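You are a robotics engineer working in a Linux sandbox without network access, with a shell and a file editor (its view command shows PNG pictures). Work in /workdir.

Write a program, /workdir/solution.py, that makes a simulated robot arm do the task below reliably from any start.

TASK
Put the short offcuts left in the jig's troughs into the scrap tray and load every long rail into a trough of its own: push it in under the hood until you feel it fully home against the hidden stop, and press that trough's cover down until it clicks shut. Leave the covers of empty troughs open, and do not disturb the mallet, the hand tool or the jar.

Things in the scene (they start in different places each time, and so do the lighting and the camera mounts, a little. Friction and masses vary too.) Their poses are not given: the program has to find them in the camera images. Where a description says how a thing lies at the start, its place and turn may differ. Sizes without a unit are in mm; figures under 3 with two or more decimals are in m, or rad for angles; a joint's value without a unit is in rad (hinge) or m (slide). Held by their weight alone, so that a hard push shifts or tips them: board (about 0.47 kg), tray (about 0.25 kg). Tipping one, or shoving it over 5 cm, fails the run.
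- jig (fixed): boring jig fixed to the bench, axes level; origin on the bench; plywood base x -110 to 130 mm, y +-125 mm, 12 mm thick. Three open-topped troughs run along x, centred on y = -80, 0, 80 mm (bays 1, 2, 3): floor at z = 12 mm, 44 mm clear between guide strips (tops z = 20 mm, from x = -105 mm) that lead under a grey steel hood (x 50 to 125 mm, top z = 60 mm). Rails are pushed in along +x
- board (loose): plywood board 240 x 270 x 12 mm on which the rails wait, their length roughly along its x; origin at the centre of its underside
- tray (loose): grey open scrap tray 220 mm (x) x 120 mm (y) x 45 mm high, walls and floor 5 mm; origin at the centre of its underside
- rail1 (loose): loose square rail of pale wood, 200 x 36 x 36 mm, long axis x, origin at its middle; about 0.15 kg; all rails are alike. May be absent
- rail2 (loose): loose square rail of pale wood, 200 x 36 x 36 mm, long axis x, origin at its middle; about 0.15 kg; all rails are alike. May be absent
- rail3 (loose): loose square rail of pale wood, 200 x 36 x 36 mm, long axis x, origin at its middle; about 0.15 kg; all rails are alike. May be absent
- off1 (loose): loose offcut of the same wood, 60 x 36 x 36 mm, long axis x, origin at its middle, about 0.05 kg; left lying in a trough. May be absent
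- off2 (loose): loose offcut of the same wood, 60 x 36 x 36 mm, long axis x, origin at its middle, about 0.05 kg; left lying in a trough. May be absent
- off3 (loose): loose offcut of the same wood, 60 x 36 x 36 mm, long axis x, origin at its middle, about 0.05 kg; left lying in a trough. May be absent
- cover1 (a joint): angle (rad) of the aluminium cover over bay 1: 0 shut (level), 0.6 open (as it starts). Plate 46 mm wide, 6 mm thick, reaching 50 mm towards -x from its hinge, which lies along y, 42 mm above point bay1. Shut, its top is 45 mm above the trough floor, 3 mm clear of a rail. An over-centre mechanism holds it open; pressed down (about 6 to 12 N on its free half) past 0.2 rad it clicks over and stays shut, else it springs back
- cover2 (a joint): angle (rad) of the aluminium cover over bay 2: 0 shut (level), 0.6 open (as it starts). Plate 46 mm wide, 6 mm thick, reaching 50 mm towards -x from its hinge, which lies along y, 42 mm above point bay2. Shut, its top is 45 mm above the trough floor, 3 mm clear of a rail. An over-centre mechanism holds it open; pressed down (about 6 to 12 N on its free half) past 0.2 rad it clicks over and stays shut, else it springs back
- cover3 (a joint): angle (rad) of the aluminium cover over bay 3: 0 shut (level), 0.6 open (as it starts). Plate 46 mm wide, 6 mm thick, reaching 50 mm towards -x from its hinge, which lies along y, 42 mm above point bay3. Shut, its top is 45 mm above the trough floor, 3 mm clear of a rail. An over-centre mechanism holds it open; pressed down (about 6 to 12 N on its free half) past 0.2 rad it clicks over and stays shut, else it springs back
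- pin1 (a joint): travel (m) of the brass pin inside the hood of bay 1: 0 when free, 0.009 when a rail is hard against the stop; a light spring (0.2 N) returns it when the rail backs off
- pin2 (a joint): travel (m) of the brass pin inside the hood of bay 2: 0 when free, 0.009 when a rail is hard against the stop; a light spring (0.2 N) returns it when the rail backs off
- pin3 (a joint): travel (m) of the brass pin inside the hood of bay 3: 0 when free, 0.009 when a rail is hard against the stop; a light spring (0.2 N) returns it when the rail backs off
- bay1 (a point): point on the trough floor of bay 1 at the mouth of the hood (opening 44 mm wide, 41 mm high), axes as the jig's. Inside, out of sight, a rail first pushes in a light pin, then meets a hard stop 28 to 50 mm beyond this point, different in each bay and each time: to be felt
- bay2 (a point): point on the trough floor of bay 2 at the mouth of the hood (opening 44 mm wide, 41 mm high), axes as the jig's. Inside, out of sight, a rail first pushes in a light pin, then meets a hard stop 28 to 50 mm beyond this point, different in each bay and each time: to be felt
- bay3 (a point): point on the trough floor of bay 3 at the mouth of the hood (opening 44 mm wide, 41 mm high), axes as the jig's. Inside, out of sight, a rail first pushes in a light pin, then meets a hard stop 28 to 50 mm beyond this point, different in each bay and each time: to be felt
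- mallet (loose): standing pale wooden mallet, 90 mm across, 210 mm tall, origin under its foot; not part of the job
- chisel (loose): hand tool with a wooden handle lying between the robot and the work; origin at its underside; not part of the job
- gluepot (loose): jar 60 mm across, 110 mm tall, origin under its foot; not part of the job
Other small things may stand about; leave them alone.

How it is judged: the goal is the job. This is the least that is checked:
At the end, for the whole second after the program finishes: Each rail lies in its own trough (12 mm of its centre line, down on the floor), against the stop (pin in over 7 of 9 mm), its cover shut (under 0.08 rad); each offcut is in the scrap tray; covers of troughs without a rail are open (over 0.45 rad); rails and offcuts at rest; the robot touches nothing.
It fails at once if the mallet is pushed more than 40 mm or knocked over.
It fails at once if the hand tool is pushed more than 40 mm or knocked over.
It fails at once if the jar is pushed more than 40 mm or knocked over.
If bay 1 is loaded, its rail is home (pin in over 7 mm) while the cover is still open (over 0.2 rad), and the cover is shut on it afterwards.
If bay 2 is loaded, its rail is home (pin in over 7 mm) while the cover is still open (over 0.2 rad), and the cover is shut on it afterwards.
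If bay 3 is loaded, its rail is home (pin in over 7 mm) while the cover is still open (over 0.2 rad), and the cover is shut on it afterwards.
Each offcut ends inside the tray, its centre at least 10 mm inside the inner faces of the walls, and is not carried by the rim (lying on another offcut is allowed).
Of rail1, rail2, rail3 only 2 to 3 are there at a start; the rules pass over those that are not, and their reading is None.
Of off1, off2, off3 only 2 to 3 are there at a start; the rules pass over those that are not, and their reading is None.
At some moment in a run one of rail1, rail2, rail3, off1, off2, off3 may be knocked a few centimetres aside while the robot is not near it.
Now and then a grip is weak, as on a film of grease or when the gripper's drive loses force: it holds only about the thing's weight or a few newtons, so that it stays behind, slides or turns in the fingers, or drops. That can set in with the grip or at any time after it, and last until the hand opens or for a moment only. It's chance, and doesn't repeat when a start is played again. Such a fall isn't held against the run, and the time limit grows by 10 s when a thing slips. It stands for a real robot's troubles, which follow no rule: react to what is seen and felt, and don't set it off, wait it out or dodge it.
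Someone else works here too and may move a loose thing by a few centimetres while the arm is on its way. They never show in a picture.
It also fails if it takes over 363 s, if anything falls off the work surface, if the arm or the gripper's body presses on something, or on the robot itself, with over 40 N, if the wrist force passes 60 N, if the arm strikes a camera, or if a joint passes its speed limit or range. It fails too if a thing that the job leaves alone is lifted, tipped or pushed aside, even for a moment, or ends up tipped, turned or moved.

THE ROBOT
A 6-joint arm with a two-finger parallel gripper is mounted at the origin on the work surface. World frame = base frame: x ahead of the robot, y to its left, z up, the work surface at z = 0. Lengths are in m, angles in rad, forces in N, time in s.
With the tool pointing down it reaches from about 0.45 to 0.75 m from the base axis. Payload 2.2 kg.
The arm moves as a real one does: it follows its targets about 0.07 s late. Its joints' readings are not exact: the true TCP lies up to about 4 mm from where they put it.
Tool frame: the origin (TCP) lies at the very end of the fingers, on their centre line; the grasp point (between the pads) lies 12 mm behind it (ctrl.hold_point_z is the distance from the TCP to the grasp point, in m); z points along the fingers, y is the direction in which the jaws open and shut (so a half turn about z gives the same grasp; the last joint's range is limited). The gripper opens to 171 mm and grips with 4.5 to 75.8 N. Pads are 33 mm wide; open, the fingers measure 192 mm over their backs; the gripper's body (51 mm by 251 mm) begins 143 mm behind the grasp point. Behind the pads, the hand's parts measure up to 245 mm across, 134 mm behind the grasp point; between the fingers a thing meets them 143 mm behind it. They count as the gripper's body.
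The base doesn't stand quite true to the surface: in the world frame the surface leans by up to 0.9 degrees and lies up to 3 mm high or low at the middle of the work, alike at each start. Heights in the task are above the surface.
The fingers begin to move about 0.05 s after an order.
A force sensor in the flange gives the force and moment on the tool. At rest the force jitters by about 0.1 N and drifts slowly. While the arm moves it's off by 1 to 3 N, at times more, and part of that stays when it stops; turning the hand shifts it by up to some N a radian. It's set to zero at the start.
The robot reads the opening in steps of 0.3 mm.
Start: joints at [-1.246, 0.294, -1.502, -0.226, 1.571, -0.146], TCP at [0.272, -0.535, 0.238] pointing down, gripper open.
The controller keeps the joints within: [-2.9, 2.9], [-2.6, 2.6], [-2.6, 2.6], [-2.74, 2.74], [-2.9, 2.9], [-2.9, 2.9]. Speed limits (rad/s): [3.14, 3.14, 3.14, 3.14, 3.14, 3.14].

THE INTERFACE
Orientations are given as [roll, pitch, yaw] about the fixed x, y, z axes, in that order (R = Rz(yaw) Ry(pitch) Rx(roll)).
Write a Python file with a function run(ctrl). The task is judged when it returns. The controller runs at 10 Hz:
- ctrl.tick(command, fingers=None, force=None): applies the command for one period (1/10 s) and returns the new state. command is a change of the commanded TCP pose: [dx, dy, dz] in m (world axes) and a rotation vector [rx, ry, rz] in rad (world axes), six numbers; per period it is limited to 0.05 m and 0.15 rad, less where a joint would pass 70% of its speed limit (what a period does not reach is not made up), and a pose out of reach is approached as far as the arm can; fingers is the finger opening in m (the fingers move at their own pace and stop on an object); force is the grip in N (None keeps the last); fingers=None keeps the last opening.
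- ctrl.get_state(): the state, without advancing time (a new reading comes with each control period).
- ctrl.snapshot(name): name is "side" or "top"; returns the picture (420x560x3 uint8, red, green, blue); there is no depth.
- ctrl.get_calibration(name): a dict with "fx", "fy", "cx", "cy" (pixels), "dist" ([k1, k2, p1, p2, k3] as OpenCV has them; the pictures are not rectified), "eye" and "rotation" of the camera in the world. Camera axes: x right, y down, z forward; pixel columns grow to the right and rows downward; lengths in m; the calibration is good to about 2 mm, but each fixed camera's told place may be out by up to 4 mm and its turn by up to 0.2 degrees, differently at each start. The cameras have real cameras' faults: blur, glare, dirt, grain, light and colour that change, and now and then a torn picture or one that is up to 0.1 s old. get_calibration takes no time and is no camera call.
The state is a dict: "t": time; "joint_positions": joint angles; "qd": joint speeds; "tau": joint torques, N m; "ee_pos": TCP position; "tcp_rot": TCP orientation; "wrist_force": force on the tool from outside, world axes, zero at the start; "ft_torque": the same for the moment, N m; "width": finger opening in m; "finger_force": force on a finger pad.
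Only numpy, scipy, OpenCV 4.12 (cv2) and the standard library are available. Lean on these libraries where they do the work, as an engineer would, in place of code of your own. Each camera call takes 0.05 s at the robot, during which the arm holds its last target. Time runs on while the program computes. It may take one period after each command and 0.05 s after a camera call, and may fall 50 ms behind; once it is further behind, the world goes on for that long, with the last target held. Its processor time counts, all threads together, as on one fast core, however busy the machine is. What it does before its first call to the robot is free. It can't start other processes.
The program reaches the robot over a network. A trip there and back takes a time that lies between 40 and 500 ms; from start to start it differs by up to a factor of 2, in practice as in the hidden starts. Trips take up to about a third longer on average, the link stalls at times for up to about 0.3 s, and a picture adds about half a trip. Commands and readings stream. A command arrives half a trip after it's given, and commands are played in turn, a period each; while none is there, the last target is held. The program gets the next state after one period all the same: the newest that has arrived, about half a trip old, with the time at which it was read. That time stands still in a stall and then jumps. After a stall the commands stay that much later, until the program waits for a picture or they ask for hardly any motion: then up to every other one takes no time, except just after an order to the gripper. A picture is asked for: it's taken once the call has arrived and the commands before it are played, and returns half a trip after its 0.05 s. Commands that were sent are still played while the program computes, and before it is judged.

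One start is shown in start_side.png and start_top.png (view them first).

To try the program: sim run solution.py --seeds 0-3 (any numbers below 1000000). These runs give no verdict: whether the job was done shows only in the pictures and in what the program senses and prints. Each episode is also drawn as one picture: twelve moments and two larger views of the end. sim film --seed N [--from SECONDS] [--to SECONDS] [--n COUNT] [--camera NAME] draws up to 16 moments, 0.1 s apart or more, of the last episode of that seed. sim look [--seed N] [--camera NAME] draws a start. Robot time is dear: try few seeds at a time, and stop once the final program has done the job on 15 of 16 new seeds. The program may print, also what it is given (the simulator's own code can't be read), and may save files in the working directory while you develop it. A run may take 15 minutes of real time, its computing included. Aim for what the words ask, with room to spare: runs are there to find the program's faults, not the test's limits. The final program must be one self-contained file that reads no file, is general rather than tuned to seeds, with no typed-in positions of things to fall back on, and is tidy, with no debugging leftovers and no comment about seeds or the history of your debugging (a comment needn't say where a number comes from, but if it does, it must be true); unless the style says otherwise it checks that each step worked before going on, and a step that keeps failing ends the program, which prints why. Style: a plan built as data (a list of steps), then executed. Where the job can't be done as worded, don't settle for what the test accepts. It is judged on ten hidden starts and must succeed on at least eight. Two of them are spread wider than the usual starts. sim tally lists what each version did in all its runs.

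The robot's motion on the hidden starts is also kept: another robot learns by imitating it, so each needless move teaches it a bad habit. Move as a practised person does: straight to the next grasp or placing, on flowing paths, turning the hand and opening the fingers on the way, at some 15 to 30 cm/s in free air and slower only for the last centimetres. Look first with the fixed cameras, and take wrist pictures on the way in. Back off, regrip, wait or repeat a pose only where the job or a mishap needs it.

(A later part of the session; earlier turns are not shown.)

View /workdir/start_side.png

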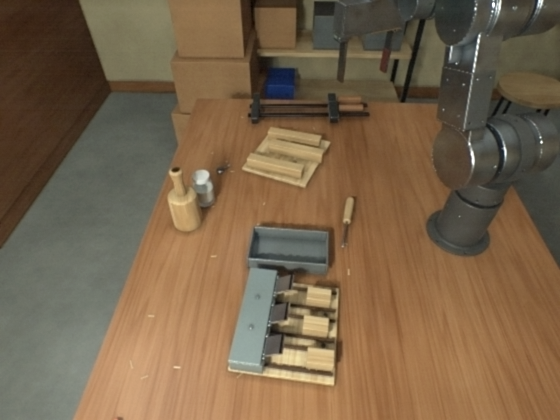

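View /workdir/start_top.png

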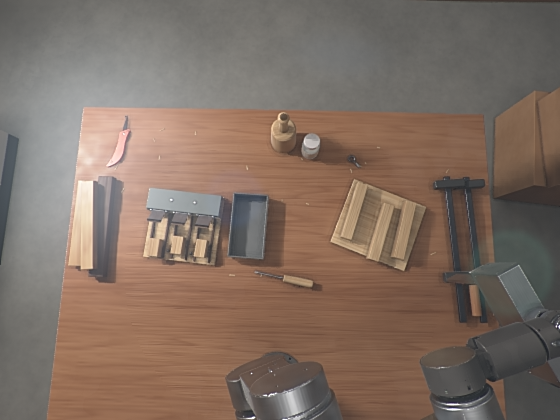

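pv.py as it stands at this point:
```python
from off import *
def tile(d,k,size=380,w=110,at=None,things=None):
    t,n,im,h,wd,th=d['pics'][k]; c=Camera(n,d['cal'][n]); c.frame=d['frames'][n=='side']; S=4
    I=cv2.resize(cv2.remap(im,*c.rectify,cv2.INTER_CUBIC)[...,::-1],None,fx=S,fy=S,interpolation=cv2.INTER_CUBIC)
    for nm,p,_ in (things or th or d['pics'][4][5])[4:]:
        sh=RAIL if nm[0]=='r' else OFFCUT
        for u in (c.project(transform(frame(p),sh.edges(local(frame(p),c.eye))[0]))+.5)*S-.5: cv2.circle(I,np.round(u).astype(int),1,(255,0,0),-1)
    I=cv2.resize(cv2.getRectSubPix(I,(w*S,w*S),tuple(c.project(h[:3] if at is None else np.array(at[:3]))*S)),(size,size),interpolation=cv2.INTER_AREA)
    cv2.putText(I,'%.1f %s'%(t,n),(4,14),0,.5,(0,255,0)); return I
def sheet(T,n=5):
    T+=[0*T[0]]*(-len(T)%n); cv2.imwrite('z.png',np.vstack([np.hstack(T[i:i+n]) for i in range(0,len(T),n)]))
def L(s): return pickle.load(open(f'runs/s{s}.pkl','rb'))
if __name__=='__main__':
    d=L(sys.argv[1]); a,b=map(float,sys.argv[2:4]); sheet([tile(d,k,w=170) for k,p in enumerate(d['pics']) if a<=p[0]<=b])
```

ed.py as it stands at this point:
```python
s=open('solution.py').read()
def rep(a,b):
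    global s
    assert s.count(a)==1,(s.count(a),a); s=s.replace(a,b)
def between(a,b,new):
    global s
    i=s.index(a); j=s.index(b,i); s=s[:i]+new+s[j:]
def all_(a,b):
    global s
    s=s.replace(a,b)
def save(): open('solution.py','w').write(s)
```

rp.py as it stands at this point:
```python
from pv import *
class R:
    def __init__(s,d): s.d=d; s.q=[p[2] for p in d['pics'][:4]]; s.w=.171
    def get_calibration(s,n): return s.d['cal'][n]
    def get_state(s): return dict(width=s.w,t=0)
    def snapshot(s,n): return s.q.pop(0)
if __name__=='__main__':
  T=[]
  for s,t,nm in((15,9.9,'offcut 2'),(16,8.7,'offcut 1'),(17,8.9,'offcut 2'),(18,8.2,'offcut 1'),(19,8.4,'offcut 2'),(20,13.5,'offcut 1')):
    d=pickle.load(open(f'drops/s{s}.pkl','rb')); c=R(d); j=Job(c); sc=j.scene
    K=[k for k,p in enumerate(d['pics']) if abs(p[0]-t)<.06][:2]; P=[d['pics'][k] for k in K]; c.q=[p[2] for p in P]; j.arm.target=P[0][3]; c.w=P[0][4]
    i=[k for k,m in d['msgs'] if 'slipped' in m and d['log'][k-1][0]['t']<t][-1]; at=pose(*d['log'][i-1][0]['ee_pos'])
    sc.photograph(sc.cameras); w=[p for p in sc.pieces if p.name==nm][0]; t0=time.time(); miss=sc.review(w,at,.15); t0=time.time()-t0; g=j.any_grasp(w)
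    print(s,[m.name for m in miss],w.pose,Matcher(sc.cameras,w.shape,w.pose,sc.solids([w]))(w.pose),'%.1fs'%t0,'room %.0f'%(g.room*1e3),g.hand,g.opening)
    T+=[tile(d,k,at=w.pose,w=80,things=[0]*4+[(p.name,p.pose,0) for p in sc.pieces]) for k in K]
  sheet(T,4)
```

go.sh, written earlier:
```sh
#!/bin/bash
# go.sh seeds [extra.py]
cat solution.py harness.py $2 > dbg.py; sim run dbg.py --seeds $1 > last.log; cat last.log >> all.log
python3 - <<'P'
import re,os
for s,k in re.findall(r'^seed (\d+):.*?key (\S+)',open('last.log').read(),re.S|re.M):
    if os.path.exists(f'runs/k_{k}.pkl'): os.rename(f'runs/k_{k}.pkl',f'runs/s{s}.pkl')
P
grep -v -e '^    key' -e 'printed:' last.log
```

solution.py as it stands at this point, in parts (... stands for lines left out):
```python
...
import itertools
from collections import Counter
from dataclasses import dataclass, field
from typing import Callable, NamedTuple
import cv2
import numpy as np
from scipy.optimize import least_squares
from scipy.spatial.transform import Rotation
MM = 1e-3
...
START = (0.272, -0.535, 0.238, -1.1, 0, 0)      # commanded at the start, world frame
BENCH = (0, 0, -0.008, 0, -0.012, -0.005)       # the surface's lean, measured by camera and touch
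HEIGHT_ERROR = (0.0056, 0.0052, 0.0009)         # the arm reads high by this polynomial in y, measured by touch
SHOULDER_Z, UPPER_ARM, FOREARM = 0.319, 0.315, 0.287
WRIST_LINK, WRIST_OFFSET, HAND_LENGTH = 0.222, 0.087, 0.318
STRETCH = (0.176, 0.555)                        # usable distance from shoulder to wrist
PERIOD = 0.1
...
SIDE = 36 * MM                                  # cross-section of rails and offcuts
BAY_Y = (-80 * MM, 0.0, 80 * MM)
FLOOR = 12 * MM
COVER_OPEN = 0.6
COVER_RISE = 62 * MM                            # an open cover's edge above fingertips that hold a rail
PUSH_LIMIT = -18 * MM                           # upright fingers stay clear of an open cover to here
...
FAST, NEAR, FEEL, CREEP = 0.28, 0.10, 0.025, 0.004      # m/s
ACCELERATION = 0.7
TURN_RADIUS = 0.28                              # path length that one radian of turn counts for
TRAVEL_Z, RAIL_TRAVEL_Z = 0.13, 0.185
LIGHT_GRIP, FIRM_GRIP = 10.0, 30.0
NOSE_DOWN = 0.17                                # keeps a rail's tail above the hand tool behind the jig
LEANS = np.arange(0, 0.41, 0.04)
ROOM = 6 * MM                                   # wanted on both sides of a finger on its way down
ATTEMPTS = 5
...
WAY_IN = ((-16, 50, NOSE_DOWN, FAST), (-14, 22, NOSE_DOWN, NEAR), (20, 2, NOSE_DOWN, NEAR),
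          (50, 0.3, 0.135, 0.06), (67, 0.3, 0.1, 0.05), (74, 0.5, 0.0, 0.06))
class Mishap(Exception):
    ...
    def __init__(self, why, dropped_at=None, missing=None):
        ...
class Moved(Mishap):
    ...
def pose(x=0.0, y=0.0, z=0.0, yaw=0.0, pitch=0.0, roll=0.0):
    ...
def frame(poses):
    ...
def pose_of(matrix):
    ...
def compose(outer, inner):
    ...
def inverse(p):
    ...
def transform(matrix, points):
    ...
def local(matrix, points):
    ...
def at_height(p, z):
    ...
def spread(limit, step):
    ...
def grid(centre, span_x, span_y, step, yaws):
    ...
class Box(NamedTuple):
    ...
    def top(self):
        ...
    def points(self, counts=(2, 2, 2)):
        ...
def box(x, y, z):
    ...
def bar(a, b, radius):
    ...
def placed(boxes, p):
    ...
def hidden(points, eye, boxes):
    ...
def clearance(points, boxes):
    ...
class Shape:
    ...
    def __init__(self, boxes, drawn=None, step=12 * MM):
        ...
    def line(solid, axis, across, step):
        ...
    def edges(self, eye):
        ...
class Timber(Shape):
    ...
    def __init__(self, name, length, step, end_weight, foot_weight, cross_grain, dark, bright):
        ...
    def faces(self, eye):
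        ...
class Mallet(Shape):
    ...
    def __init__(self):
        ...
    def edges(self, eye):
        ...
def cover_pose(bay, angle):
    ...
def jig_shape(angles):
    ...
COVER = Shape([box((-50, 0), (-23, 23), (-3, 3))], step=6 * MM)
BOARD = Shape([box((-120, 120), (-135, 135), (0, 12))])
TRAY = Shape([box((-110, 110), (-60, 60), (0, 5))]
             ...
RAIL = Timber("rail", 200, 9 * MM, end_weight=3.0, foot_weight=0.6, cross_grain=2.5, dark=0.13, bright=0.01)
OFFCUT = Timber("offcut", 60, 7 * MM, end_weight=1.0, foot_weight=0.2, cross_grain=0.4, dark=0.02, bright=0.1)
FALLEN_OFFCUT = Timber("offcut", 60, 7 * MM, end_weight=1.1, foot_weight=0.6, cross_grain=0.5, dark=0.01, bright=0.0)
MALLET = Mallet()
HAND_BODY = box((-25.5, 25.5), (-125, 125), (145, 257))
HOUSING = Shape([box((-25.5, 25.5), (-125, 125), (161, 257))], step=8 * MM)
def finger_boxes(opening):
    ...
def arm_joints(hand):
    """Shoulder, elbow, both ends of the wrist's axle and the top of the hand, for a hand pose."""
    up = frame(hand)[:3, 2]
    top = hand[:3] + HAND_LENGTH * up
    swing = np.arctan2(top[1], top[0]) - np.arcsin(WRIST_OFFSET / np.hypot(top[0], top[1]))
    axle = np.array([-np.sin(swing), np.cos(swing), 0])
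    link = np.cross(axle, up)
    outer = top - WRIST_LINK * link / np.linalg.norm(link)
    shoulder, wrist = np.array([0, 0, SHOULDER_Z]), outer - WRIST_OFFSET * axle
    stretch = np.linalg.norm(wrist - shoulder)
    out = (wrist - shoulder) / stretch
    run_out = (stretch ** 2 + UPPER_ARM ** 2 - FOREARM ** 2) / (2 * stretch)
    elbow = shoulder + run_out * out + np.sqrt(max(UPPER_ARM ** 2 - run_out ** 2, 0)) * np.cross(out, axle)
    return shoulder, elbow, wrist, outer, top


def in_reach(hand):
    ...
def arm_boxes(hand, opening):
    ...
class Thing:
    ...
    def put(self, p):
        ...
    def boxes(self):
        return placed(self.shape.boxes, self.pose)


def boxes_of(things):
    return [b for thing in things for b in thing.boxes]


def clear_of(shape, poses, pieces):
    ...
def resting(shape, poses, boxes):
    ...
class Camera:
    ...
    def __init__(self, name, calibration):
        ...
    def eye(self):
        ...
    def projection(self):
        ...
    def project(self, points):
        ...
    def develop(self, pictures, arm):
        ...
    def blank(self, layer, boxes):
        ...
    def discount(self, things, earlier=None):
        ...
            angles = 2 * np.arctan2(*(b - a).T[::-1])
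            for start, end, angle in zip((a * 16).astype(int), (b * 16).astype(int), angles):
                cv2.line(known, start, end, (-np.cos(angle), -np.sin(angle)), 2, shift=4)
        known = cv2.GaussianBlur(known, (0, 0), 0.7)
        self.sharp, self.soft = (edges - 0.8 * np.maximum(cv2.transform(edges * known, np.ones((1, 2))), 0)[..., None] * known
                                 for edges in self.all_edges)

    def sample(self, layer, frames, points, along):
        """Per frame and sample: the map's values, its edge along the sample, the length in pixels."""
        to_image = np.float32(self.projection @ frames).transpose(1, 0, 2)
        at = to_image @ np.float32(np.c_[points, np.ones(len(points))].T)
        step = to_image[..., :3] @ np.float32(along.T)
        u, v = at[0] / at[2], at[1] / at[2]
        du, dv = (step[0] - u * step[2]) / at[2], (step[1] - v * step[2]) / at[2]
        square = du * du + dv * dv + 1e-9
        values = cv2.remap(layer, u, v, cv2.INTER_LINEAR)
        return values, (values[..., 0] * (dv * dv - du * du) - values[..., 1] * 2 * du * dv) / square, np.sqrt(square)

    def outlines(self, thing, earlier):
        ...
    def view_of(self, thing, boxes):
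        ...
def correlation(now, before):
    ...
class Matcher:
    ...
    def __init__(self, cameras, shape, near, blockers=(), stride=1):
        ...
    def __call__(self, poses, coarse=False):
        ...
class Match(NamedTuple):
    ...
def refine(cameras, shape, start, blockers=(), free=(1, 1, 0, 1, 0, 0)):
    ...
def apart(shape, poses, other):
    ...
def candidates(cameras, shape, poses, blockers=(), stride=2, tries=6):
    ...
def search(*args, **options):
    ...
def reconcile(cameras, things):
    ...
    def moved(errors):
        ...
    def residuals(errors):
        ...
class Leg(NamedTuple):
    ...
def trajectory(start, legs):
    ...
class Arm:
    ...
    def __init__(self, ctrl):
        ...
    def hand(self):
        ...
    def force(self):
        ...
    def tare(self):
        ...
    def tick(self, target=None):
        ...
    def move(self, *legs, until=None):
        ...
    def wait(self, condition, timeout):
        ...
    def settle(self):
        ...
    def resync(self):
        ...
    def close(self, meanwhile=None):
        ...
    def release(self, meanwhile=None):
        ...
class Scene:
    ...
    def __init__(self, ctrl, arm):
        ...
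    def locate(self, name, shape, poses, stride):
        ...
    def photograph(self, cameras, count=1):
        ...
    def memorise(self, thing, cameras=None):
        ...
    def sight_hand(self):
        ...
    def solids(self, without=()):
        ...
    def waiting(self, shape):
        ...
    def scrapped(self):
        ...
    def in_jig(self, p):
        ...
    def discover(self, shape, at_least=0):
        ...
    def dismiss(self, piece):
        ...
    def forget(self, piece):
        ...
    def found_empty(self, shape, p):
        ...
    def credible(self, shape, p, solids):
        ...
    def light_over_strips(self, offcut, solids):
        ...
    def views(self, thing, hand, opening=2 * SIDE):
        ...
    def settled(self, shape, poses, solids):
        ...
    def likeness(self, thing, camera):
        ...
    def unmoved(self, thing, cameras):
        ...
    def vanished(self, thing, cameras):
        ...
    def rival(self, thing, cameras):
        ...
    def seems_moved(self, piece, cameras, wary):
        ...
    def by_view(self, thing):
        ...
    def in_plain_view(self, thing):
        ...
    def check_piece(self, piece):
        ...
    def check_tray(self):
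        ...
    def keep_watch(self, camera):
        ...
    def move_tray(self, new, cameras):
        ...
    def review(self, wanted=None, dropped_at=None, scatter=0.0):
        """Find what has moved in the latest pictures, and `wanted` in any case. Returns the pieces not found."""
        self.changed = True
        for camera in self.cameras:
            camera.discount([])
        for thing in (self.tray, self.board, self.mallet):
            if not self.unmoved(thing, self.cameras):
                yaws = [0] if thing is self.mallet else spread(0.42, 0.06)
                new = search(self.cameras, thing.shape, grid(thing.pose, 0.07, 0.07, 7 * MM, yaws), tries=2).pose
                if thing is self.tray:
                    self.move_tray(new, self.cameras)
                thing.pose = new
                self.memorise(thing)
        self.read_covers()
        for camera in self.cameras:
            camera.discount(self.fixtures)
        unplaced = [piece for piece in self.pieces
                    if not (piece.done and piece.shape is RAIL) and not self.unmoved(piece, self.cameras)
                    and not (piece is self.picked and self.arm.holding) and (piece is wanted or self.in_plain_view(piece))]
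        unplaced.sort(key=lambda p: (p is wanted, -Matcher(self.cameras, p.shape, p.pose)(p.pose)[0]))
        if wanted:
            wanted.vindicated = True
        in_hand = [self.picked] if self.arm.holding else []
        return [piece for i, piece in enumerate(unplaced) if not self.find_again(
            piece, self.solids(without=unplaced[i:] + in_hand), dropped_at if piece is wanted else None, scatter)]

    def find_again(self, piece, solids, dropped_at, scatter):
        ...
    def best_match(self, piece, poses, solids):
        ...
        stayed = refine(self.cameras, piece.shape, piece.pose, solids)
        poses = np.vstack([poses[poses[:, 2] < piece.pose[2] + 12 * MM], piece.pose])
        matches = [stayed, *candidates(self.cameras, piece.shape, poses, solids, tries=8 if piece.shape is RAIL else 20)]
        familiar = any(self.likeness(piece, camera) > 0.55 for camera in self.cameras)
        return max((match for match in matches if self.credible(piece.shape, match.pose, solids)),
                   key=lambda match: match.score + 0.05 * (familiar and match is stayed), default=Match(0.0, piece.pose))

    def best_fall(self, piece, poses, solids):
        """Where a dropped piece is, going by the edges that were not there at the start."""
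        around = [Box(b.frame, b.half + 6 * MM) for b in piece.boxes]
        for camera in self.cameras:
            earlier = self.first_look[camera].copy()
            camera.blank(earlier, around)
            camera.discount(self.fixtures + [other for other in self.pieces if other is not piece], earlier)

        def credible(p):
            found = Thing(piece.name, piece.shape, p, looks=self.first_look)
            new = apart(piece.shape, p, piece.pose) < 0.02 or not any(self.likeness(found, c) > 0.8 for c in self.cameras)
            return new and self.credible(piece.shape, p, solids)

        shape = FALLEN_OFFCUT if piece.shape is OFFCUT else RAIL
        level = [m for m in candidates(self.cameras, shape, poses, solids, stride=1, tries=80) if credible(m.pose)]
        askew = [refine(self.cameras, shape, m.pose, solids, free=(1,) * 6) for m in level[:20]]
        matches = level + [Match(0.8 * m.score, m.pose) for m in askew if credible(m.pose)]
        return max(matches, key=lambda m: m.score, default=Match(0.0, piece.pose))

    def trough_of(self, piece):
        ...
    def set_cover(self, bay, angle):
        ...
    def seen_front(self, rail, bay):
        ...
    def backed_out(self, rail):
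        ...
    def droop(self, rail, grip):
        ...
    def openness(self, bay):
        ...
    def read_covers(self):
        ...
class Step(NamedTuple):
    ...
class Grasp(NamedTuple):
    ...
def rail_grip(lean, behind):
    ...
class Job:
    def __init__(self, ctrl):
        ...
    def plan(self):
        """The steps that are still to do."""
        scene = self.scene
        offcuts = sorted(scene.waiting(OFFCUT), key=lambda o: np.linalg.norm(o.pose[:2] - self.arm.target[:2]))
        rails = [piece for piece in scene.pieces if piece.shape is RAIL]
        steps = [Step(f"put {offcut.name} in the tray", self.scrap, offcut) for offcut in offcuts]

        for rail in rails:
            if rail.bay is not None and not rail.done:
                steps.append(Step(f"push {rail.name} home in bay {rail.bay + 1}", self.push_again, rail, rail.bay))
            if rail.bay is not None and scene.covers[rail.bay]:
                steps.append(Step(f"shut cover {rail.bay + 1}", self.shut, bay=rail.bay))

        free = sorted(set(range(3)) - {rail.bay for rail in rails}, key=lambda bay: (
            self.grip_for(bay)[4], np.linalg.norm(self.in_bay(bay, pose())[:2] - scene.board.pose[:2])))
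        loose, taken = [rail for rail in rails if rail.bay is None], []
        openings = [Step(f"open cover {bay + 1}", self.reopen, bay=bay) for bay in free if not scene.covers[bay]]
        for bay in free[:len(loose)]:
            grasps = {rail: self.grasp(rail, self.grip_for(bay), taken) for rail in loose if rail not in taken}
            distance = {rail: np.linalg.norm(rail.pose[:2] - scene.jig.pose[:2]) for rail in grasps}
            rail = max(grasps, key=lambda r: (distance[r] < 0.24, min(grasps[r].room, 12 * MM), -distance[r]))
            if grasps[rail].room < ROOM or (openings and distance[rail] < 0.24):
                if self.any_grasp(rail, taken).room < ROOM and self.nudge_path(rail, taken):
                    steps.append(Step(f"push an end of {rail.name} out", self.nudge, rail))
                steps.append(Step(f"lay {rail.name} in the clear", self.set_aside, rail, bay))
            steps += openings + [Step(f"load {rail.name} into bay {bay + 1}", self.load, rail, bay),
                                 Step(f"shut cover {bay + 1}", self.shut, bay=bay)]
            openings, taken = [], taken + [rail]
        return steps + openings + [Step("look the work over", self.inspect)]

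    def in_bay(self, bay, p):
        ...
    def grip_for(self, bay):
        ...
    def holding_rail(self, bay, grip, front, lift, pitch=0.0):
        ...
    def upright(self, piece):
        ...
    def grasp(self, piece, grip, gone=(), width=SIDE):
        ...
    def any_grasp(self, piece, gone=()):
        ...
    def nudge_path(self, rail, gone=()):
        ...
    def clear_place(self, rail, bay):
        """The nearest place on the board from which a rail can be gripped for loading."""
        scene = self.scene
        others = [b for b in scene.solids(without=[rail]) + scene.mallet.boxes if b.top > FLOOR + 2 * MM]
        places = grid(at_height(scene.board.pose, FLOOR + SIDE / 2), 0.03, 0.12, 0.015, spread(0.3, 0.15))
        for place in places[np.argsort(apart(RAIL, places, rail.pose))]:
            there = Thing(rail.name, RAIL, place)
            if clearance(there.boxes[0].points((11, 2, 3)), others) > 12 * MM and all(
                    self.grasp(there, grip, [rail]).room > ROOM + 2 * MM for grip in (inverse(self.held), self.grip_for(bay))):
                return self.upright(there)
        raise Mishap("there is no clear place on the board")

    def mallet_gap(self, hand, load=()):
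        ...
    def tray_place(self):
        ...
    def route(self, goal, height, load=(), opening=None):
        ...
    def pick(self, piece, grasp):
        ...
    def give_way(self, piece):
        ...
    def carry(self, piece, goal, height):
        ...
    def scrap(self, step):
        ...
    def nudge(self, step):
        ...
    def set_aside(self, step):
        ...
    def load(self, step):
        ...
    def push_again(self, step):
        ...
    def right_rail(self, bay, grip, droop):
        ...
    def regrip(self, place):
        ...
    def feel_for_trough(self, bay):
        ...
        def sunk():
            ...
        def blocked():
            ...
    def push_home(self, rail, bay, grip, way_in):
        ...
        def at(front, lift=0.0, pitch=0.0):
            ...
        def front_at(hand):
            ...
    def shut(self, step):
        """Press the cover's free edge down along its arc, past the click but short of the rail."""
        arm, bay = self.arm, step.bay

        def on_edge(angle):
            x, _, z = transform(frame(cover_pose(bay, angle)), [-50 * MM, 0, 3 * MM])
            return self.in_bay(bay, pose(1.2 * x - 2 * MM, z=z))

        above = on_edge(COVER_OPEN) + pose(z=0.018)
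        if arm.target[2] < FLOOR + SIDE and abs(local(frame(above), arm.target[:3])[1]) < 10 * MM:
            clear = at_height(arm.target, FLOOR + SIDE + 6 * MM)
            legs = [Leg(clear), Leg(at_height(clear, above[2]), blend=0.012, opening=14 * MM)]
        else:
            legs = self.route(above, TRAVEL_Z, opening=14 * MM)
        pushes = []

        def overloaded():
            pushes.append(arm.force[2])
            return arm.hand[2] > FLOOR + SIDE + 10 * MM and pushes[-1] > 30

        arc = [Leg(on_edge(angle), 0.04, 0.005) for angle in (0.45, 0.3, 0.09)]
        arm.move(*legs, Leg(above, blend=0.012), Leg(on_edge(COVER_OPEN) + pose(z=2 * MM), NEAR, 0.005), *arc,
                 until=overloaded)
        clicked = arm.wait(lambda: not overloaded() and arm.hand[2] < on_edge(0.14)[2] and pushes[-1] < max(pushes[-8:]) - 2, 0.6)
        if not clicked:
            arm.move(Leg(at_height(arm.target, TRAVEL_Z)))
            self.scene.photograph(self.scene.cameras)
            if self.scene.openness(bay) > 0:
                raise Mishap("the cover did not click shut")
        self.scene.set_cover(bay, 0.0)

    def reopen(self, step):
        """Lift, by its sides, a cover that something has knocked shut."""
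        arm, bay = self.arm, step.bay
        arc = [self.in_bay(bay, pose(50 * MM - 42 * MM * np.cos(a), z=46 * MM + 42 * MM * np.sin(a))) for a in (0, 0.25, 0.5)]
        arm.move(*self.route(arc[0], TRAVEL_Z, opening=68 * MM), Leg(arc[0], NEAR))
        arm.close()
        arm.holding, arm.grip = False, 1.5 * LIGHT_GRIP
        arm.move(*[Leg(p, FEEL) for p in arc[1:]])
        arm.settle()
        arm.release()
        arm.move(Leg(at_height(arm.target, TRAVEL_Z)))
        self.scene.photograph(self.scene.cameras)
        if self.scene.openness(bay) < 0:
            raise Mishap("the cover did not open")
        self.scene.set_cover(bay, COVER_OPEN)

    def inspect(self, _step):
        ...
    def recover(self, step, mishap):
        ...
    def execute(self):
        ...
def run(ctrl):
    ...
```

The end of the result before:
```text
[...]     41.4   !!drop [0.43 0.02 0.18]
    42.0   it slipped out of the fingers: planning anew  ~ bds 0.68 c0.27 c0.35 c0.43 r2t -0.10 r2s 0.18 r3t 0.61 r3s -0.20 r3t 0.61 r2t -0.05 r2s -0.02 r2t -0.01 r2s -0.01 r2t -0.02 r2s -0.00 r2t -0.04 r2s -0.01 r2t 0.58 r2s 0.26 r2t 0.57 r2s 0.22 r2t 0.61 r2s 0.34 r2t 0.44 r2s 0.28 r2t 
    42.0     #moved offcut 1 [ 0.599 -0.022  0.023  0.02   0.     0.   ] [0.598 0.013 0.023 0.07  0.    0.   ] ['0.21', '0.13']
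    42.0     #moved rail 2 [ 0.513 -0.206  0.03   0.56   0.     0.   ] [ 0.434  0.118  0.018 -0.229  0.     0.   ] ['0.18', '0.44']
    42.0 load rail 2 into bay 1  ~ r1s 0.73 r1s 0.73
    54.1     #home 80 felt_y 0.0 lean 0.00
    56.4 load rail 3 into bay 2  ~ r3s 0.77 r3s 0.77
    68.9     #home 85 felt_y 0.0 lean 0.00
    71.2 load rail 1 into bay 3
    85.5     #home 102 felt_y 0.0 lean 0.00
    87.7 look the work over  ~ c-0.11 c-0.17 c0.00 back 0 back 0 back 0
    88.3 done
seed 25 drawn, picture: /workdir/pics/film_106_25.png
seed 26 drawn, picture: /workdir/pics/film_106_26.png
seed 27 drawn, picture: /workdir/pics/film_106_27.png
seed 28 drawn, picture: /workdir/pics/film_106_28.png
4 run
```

```bash
cd /workdir && python3 - <<'P'
from pv import *
T=[]
for s in ('25','26','28'):
    d=L(s); th=d['pics'][-1][5]; at=.6*th[0][1]+.4*th[1][1]; T.append(tile(d,-1,at=at,w=220,things=[0]))
d=L(25); K=[k for k,q in enumerate(d['pics']) if abs(q[0]-58.4)<.06][:2]; T.append(tile(d,K[1],at=[.3,.3,0],w=220,things=[0]))
d=L(27)
for t in (9.3,23.6):
    K=[k for k,q in enumerate(d['pics']) if abs(q[0]-t)<.06][:2]
    T+=[tile(d,k,at=[.43,-.29,.03],w=100,things=[0]) for k in K]
sheet(T,4)
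P
sim tally | tail -6
```

View /workdir/z.png

```text
version 12, dbg.py: 3 runs, on seeds 1-2,14; peak wrist force 23 N, highest fall 0 mm, largest shift of a thing to be left alone 0 mm
version 13, dbg.py: 4 runs, on seeds 21-24; peak wrist force 77 N, highest fall 1 mm, largest shift of a thing to be left alone 47 mm
version 14, dbg.py: 2 runs, on seeds 22,24; peak wrist force 24 N, highest fall 3 mm, largest shift of a thing to be left alone 0 mm
version 15, dbg.py: 2 runs, on seeds 22,24; peak wrist force 22 N, highest fall 0 mm, largest shift of a thing to be left alone 0 mm
version 16, dbg.py: 4 runs, on seeds 25-28; peak wrist force 23 N, highest fall 125 mm, largest shift of a thing to be left alone 16 mm
The program as it stands hasn't run.
```

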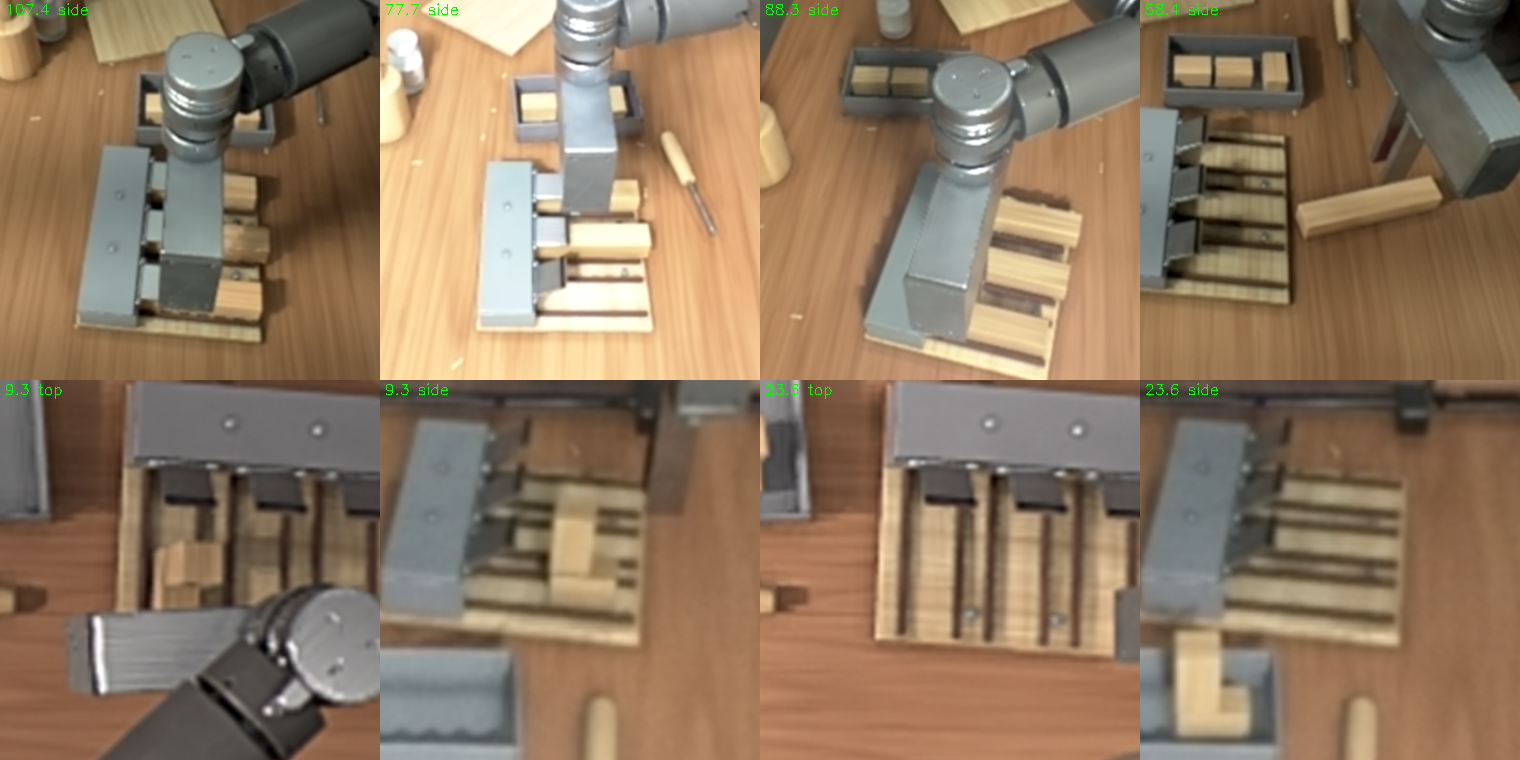

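```bash
cd /workdir && python3 - <<'P'
from ed import *
rep("key=lambda o: np.linalg.norm(o.pose[:2] - self.arm.target[:2]))","\n                         key=lambda o: (not o.on_top, np.linalg.norm(o.pose[:2] - self.arm.target[:2])))")
all_("OFFCUT), \n","OFFCUT),\n")
rep("key=lambda r: (distance[r] < 0.24,","key=lambda r: (r.on_top, distance[r] < 0.24,")
rep('''        return placed(self.shape.boxes, self.pose)
''','''        return placed(self.shape.boxes, self.pose)

    @property
    def on_top(self):
        """Whether a piece lies so high that another may be under it."""
        return self.pose[2] > FLOOR + SIDE
''')
rep("np.arcsin(WRIST_OFFSET / np.hypot(top[0], top[1]))","np.arcsin(min(WRIST_OFFSET / np.hypot(top[0], top[1]), 1))")
save()
from pv import *
T=[]
for k in (0,-2):
  for s in (25,26,27,28):
    d=L(s); T.append(tile(d,k,at=[.5,0,0],w=380,size=480,things=[0]))
sheet(T,4)
P
```

View /workdir/z.png

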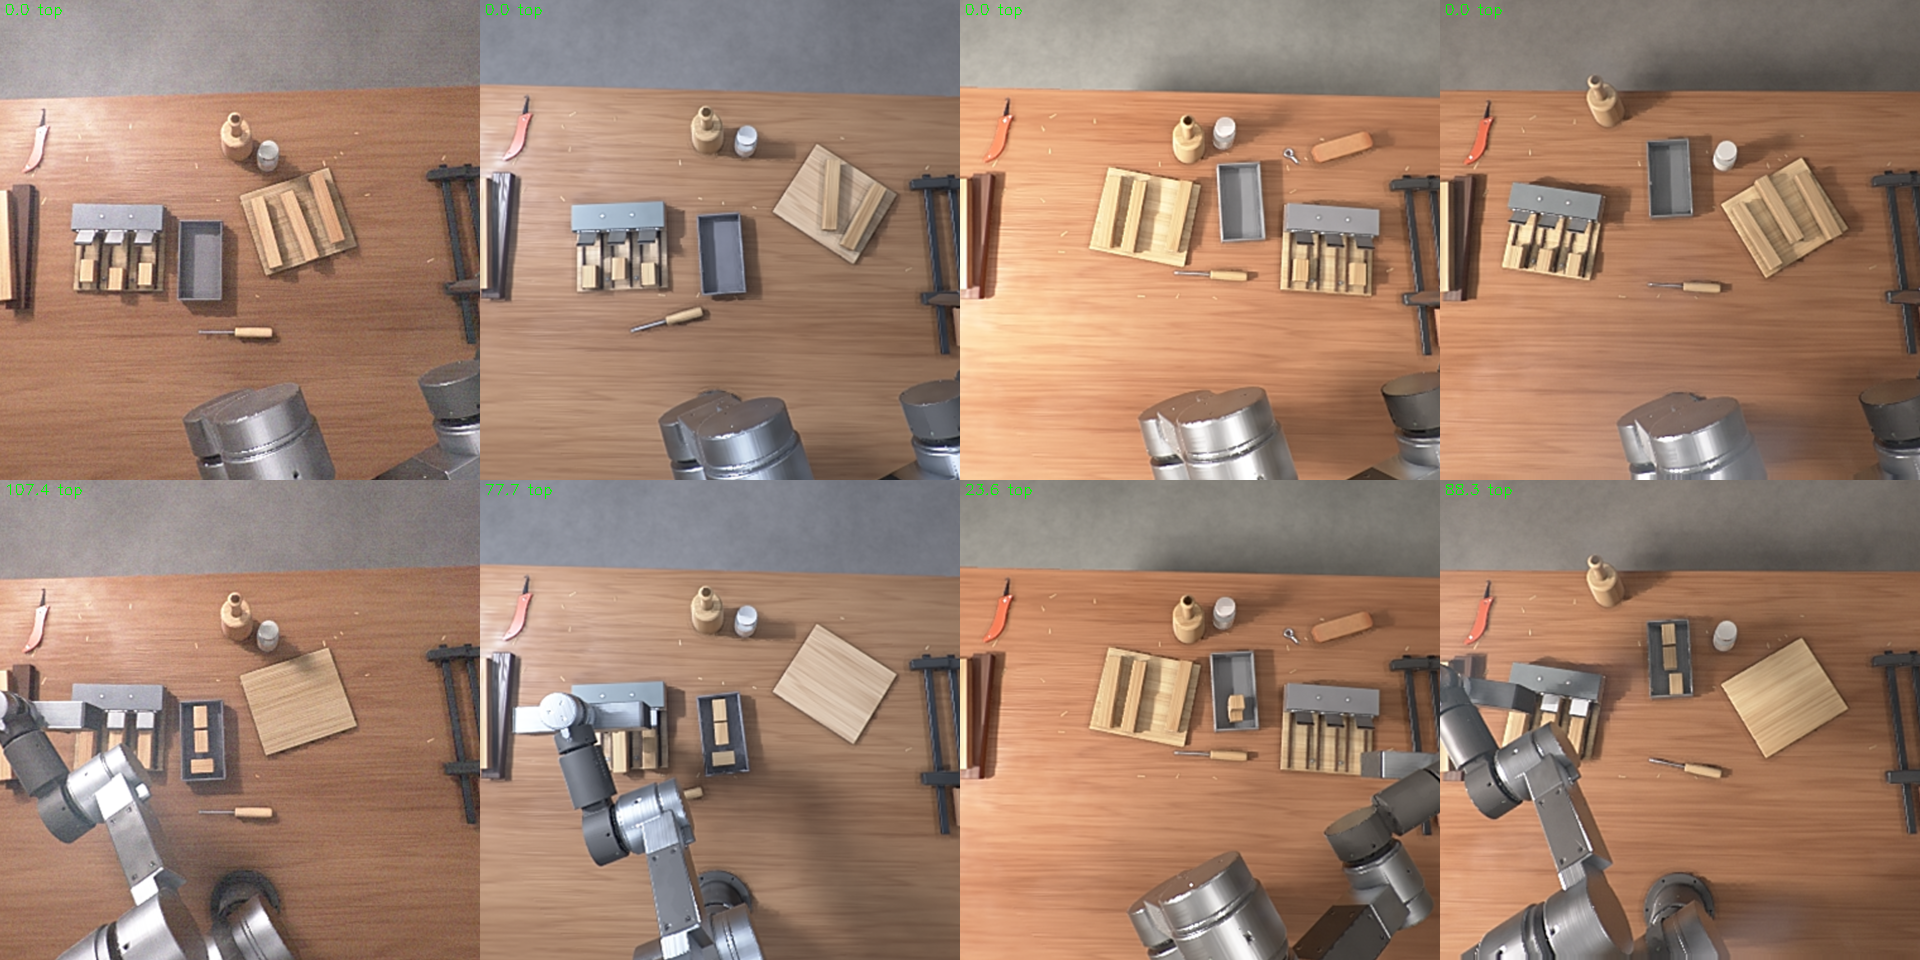

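```bash
cd /workdir && awk 'length>120{print FILENAME":"FNR": "$0}' solution.py; python3 - <<'P'
import re,collections
s=open('solution.py').read(); code=re.sub(r'""".*?"""|#.*?$','',s,flags=re.S|re.M)
c=collections.Counter(re.findall(r'[A-Za-z_]\w*',code))
print([n for n in set(re.findall(r'(?:def|class) (\w+)',code)+re.findall(r'\b([A-Z][A-Z_]+)\b',code)+re.findall(r'(\w+)(?:, \w+)* =',code)) if c[n]<2])
P
```

```text
solution.py:353:         profile = np.maximum(profile, heights[np.clip(y + 0.5, 0, 799).astype(int), np.clip(x + 0.5, 0, 499).astype(int)])
solution.py:411:             cv2.fillConvexPoly(layer, cv2.convexHull(np.round(self.project(solid.points())).astype(np.int32)), (0, 0, 0, 0))
solution.py:426:         self.sharp, self.soft = (edges - 0.8 * np.maximum(cv2.transform(edges * known, np.ones((1, 2))), 0)[..., None] * known
solution.py:677:             if count and self.state["t"] > before["t"] and np.linalg.norm(self.state["ee_pos"] - before["ee_pos"]) < 1.2 * MM:
solution.py:844:         return not any(correlation(*camera.outlines(found, self.first_look[camera])[:2]) > 0.75 for camera in self.cameras)
solution.py:956:         if any(not piece.done and self.vanished(piece, [camera]) and self.in_plain_view(piece) for piece in self.pieces):
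solution.py:985:                     and not (piece is self.picked and self.arm.holding) and (piece is wanted or self.in_plain_view(piece))]
solution.py:1026:         matches = [stayed, *candidates(self.cameras, piece.shape, poses, solids, tries=8 if piece.shape is RAIL else 20)]
solution.py:1029:                    key=lambda match: match.score + 0.05 * (familiar and match is stayed), default=Match(0.0, piece.pose))
solution.py:1041:             new = apart(piece.shape, p, piece.pose) < 0.02 or not any(self.likeness(found, c) > 0.8 for c in self.cameras)
solution.py:1087:         poses = [pose_of(pivot @ frame(pose(pitch=angle)) @ frame(on_pads) @ frame(pose(slide))) for angle, slide in swings]
solution.py:1250:             if (in_reach(start) and in_reach(end) and self.mallet_gap(start) > 10 * MM and clearance(tips, others) > 4 * MM
solution.py:1263:                     self.grasp(there, grip, [rail]).room > ROOM + 2 * MM for grip in (inverse(self.held), self.grip_for(bay))):
solution.py:1323:         lookout = max(lookouts, key=lambda p: in_reach(p) * min(max(scene.views(piece, p, grasp.opening).values()), 0.8))
solution.py:1431:         """Set a drooping rail's nose on the trough floor and lower the hand, so that it swings back between the pads."""
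solution.py:1438:         if arm.move(Leg(at_height(legs[0].goal, arm.target[2]), NEAR, 0.01), *legs, until=lambda: np.linalg.norm(arm.force) > 16):
solution.py:1557:         clicked = arm.wait(lambda: not overloaded() and arm.hand[2] < on_edge(0.14)[2] and pushes[-1] < max(pushes[-8:]) - 2, 0.6)
solution.py:1568:         arc = [self.in_bay(bay, pose(50 * MM - 42 * MM * np.cos(a), z=46 * MM + 42 * MM * np.sin(a))) for a in (0, 0.25, 0.5)]
solution.py:1617:             aside = max(options, key=lambda p: sum(scene.views(area, p).values()) - reluctance * np.linalg.norm(p - start))
['run', 'BORDER_REPLICATE', 'INTER_CUBIC', '__call__']
```

```bash
cd /workdir && python3 - <<'P'
from ed import *
rep("        profile = np.maximum(profile, heights[np.clip(y + 0.5, 0, 799).astype(int), np.clip(x + 0.5, 0, 499).astype(int)])",
"        rows, columns = (np.clip(a + 0.5, 0, size - 1).astype(int) for a, size in zip((y, x), heights.shape))\n        profile = np.maximum(profile, heights[rows, columns])")
rep("            cv2.fillConvexPoly(layer, cv2.convexHull(np.round(self.project(solid.points())).astype(np.int32)), (0, 0, 0, 0))",
"            outline = cv2.convexHull(np.round(self.project(solid.points())).astype(np.int32))\n            cv2.fillConvexPoly(layer, outline, (0, 0, 0, 0))")
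between("        self.sharp, self.soft = (edges - 0.8","    def sample",'''        self.sharp, self.soft = (
            edges - 0.8 * np.maximum(cv2.transform(edges * known, np.ones((1, 2))), 0)[..., None] * known
            for edges in self.all_edges)

''')
rep('''            if count and self.state["t"] > before["t"] and np.linalg.norm(self.state["ee_pos"] - before["ee_pos"]) < 1.2 * MM:''',
'''            travel = np.linalg.norm(self.state["ee_pos"] - before["ee_pos"])
            if count and self.state["t"] > before["t"] and travel < 1.2 * MM:''')
rep("> 0.75 for camera in self.cameras)","> 0.75\n                       for camera in self.cameras)")
rep("        if any(not piece.done and self.vanished(piece, [camera]) and self.in_plain_view(piece) for piece in self.pieces):",
"        waiting = [piece for piece in self.pieces if not piece.done]\n        if any(self.vanished(piece, [camera]) and self.in_plain_view(piece) for piece in waiting):")
between("        unplaced = [piece for piece in self.pieces","        unplaced.sort",'''        in_hand = [self.picked] if self.arm.holding else []
        loose = [piece for piece in self.pieces if piece not in in_hand and not (piece.done and piece.shape is RAIL)]
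        unplaced = [piece for piece in loose
                    if not self.unmoved(piece, self.cameras) and (piece is wanted or self.in_plain_view(piece))]
''')
rep('''            wanted.vindicated = True
        in_hand = [self.picked] if self.arm.holding else []
''','''            wanted.vindicated = True
''')
between("        matches = [stayed, *cand","    def best_fall",'''        matches = candidates(self.cameras, piece.shape, poses, solids, tries=8 if piece.shape is RAIL else 20)
        favour = 0.05 * any(self.likeness(piece, camera) > 0.55 for camera in self.cameras)
        return max((match for match in (stayed, *matches) if self.credible(piece.shape, match.pose, solids)),
                   key=lambda match: match.score + favour * (match is stayed), default=Match(0.0, piece.pose))

''')
between("            new = apart(piece.shape, p","        shape = FALLEN",'''            old = any(self.likeness(found, camera) > 0.8 for camera in self.cameras)
            return (not old or apart(piece.shape, p, piece.pose) < 0.02) and self.credible(piece.shape, p, solids)

''')
rep("frame(pose(slide))) for angle, slide in swings]","frame(pose(slide)))\n                 for angle, slide in swings]")
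rep("> 10 * MM and clearance(tips, others) > 4 * MM\n","> 10 * MM\n                    and clearance(tips, others) > 4 * MM\n")
rep("for grip in (inverse(self.held), self.grip_for(bay))):","for grip in grips):")
rep("        for place in places[np.argsort","        grips = inverse(self.held), self.grip_for(bay)\n        for place in places[np.argsort")
rep("        lookout = max(lookouts, key=","        lookout = max(lookouts,\n                      key=")
rep("Set a drooping rail's nose on the trough floor and lower the hand, so that it swings back between the pads.","Set a drooping rail's nose on the trough floor and lower the hand, which swings it level again.")
rep("        if arm.move(Leg(at_height(legs[0].goal, arm.target[2]), NEAR, 0.01), *legs,","        above = Leg(at_height(legs[0].goal, arm.target[2]), NEAR, 0.01)\n        if arm.move(above, *legs,")
between("        clicked = arm.wait(","            arm.move(Leg(at_height(arm.target, TRAVEL_Z)))","        if not arm.wait(clicked, 0.6):\n")
rep('''        arc = [Leg(on_edge(angle)''','''        def clicked():
            return not overloaded() and arm.hand[2] < on_edge(0.14)[2] and pushes[-1] < max(pushes[-8:]) - 2

        arc = [Leg(on_edge(angle)''')
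rep("np.sin(a))) for a in (0, 0.25, 0.5)]","np.sin(a)))\n               for a in (0, 0.25, 0.5)]")
rep("            aside = max(options, key=","            aside = max(options,\n                        key=")
save()
P
awk 'length>120{print FNR}' solution.py; python3 rp.py | cut -c1-70; md5sum solution.py; sim run solution.py --seeds 200-203 | tee v.log
```

```text
15 [] [0.46 0.17 0.04 0.52 0.   0.  ] [0.36] 1.3s room 18 [0.46 0.17 0
16 ['offcut 1'] [ 0.4  -0.47  0.03 -0.01  0.    0.  ] [0.03] 1.5s room
17 [] [ 0.48  0.14  0.04 -0.28  0.    0.  ] [0.26] 1.8s room 14 [ 0.48
18 [] [ 0.44 -0.28  0.05  0.4   1.57  0.  ] [0.12] 1.8s room 9 [ 0.44 
19 [] [ 0.52 -0.23  0.03  0.58 -0.14  0.05] [0.22] 1.2s room 8 [ 0.5  
20 [] [ 0.23 -0.21  0.02  1.27  0.    0.  ] [0.48] 1.8s room 18 [ 0.23
69b6a0f50ae80a6cb2691d685cdcab9f  solution.py
seed 200: ran (58.1 s, 1.91 s of it while the program computed)
  peaks (forces smoothed over 0.04 s; joint_speed as a share of its limit): {'wrist_N': 24.38, 'joint_speed': 0.39}
  printed:
    put offcut 3 in the tray
    put offcut 1 in the tray
    put offcut 2 in the tray
      a waiting piece has been moved: finding it again
    load rail 2 into bay 1
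    shut cover 1
    load rail 1 into bay 2
    shut cover 2
    look the work over
    done
seed 201: ran (71.8 s, 3.38 s of it while the program computed)
  peaks (forces smoothed over 0.04 s; joint_speed as a share of its limit): {'wrist_N': 25.32, 'joint_speed': 0.44}; upsets: ['rail3 knocked at 11.1 s']
  printed:
    put offcut 2 in the tray
    put offcut 1 in the tray
    load rail 2 into bay 1
      rail 2 is not where it was: planning anew
    load rail 1 into bay 1
      a waiting piece has been moved: finding it again
    shut cover 1
    lay rail 2 in the clear
    load rail 2 into bay 2
      a waiting piece has been moved: finding it again
    shut cover 2
    load rail 3 into bay 3
    shut cover 3
    look the work over
    done
seed 202: ran (43.13 s, 2.98 s of it while the program computed)
  peaks (forces smoothed over 0.04 s; joint_speed as a share of its limit): {'wrist_N': 24.89, 'joint_speed': 0.38}; upsets: ['rail1 knocked at 34.8 s']
  printed:
    put offcut 2 in the tray
    put offcut 1 in the tray
    load rail 1 into bay 1
      a waiting piece has been moved: finding it again
    shut cover 1
    load rail 2 into bay 2
      rail 2 is not where it was: planning anew
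    stopped: rail 2 is not where it was, and now rail 2 is not to be found
seed 203: ran (54.9 s, 1.68 s of it while the program computed)
  peaks (forces smoothed over 0.04 s; joint_speed as a share of its limit): {'wrist_N': 23.01, 'joint_speed': 0.37}; upsets: ['tray was moved 23 mm at 10.3 s', 'off3 knocked at 22.9 s']
  printed:
    put offcut 1 in the tray
      the tray has been moved: following it
    put offcut 2 in the tray
    load rail 1 into bay 1
    shut cover 1
    load rail 2 into bay 2
    shut cover 2
    look the work over
    done
seed 200 drawn, picture: /workdir/pics/film_110_200.png
seed 201 drawn, picture: /workdir/pics/film_110_201.png
seed 202 drawn, picture: /workdir/pics/film_110_202.png
seed 203 drawn, picture: /workdir/pics/film_110_203.png
4 run
```

View /workdir/pics/film_110_202.png

```bash
cd /workdir && ./go.sh 202
```

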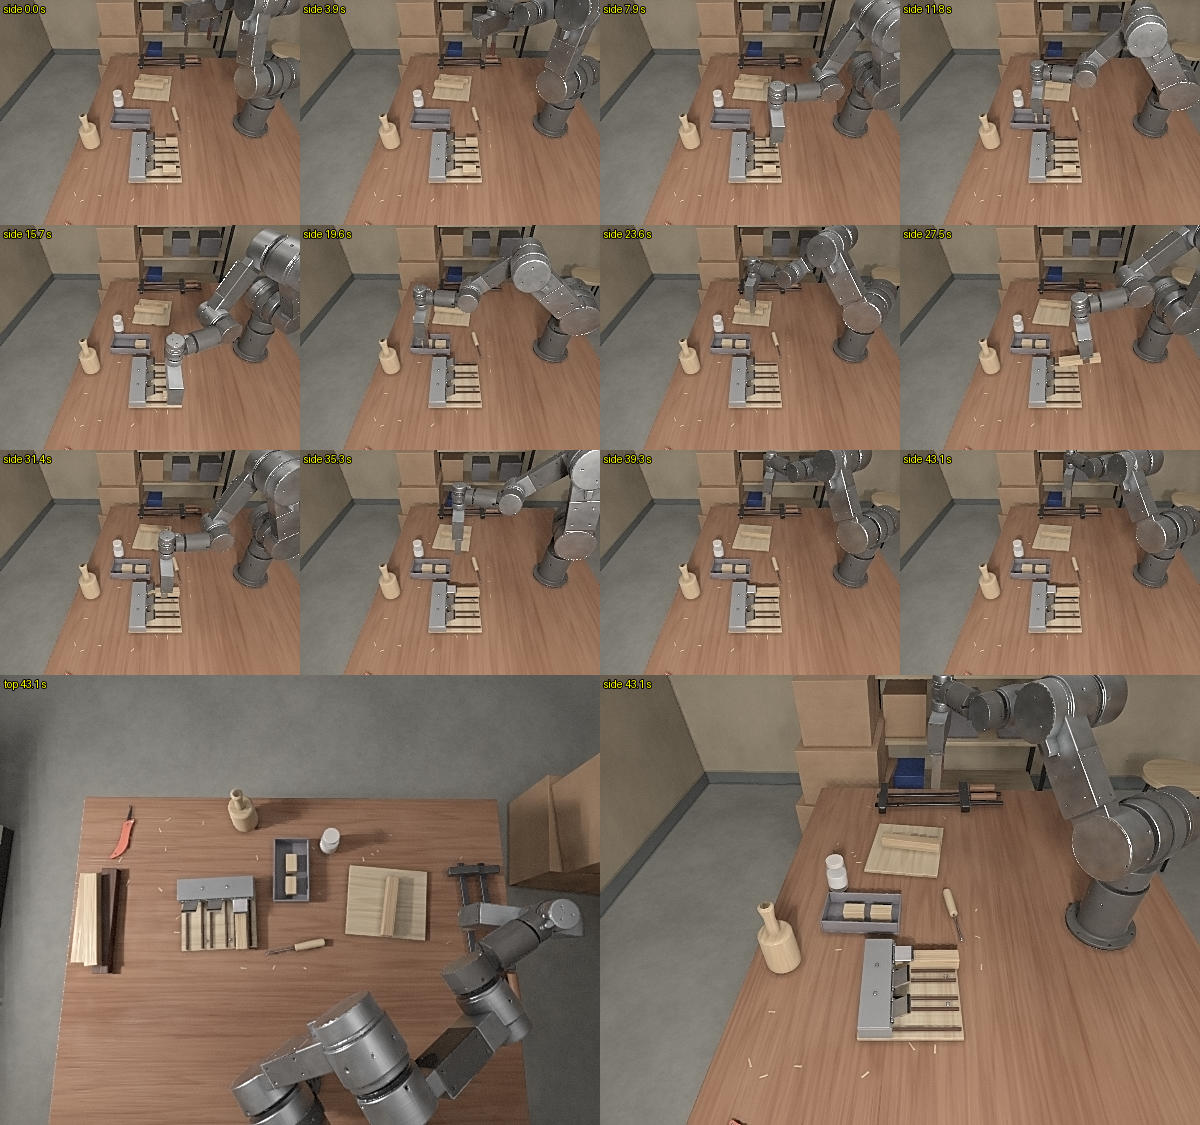

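```text
seed 202: ran (43.7 s, 2.94 s cpu)
  peaks : {'wrist_N': 24.85, 'joint_speed': 0.38}; upsets: ['rail1 knocked at 34.8 s']
    
    0.0 jig [0.52 0.25 0.06] | tray [0.67 0.   0.01] | board [ 0.56 -0.32 -0.08] | mallet [0.86 0.17 0.26]
    0.0 put offcut 2 in the tray  ~ hand [-1.   0.6]
    11.5 put offcut 1 in the tray  ~ hand [ 0.5 -1.4]
    19.6 load rail 1 into bay 1  ~ r2s -0.14
    30.5   a waiting piece has been moved: finding it again  ~ bds 0.71 c0.21 c0.30 c0.30 r2t 0.62 r2s -0.14 r2t 0.62
    30.5     #moved offcut 1 [0.696 0.    0.023 0.009 0.    0.   ] [0.618 0.003 0.023 0.001 0.    0.   ] ['0.41', '0.28']
    30.5     #home 85 felt_y 0.0 lean 0.00
    33.8 load rail 2 into bay 2  ~ r2s -0.01 ADV r2[s] 0.26 r2s -0.01 r2s -0.01 ADV r2[st] 0.16 r2s -0.01
    36.5   rail 2 is not where it was: planning anew  ~ bds 0.71 c-0.25 c0.28 c0.39 r2t 0.18 r2s 0.02 r2t 0.18 r2s 0.02 bds 0.71 mtt 0.76 c-0.25 c0.29 c0.38 r2t 0.15 r2s 0.24 r2t 0.15 r2s 0.24 bds 0.71 c-0.24 c0.29 c0.38 r2t 0.25 r2s 0.26 r2t 0.25 r2s 0.26
    39.9 stopped: rail 2 is not where it was, and now rail 2 is not to be found
seed 202 drawn, picture: /workdir/pics/film_111_202.png
1 run
```

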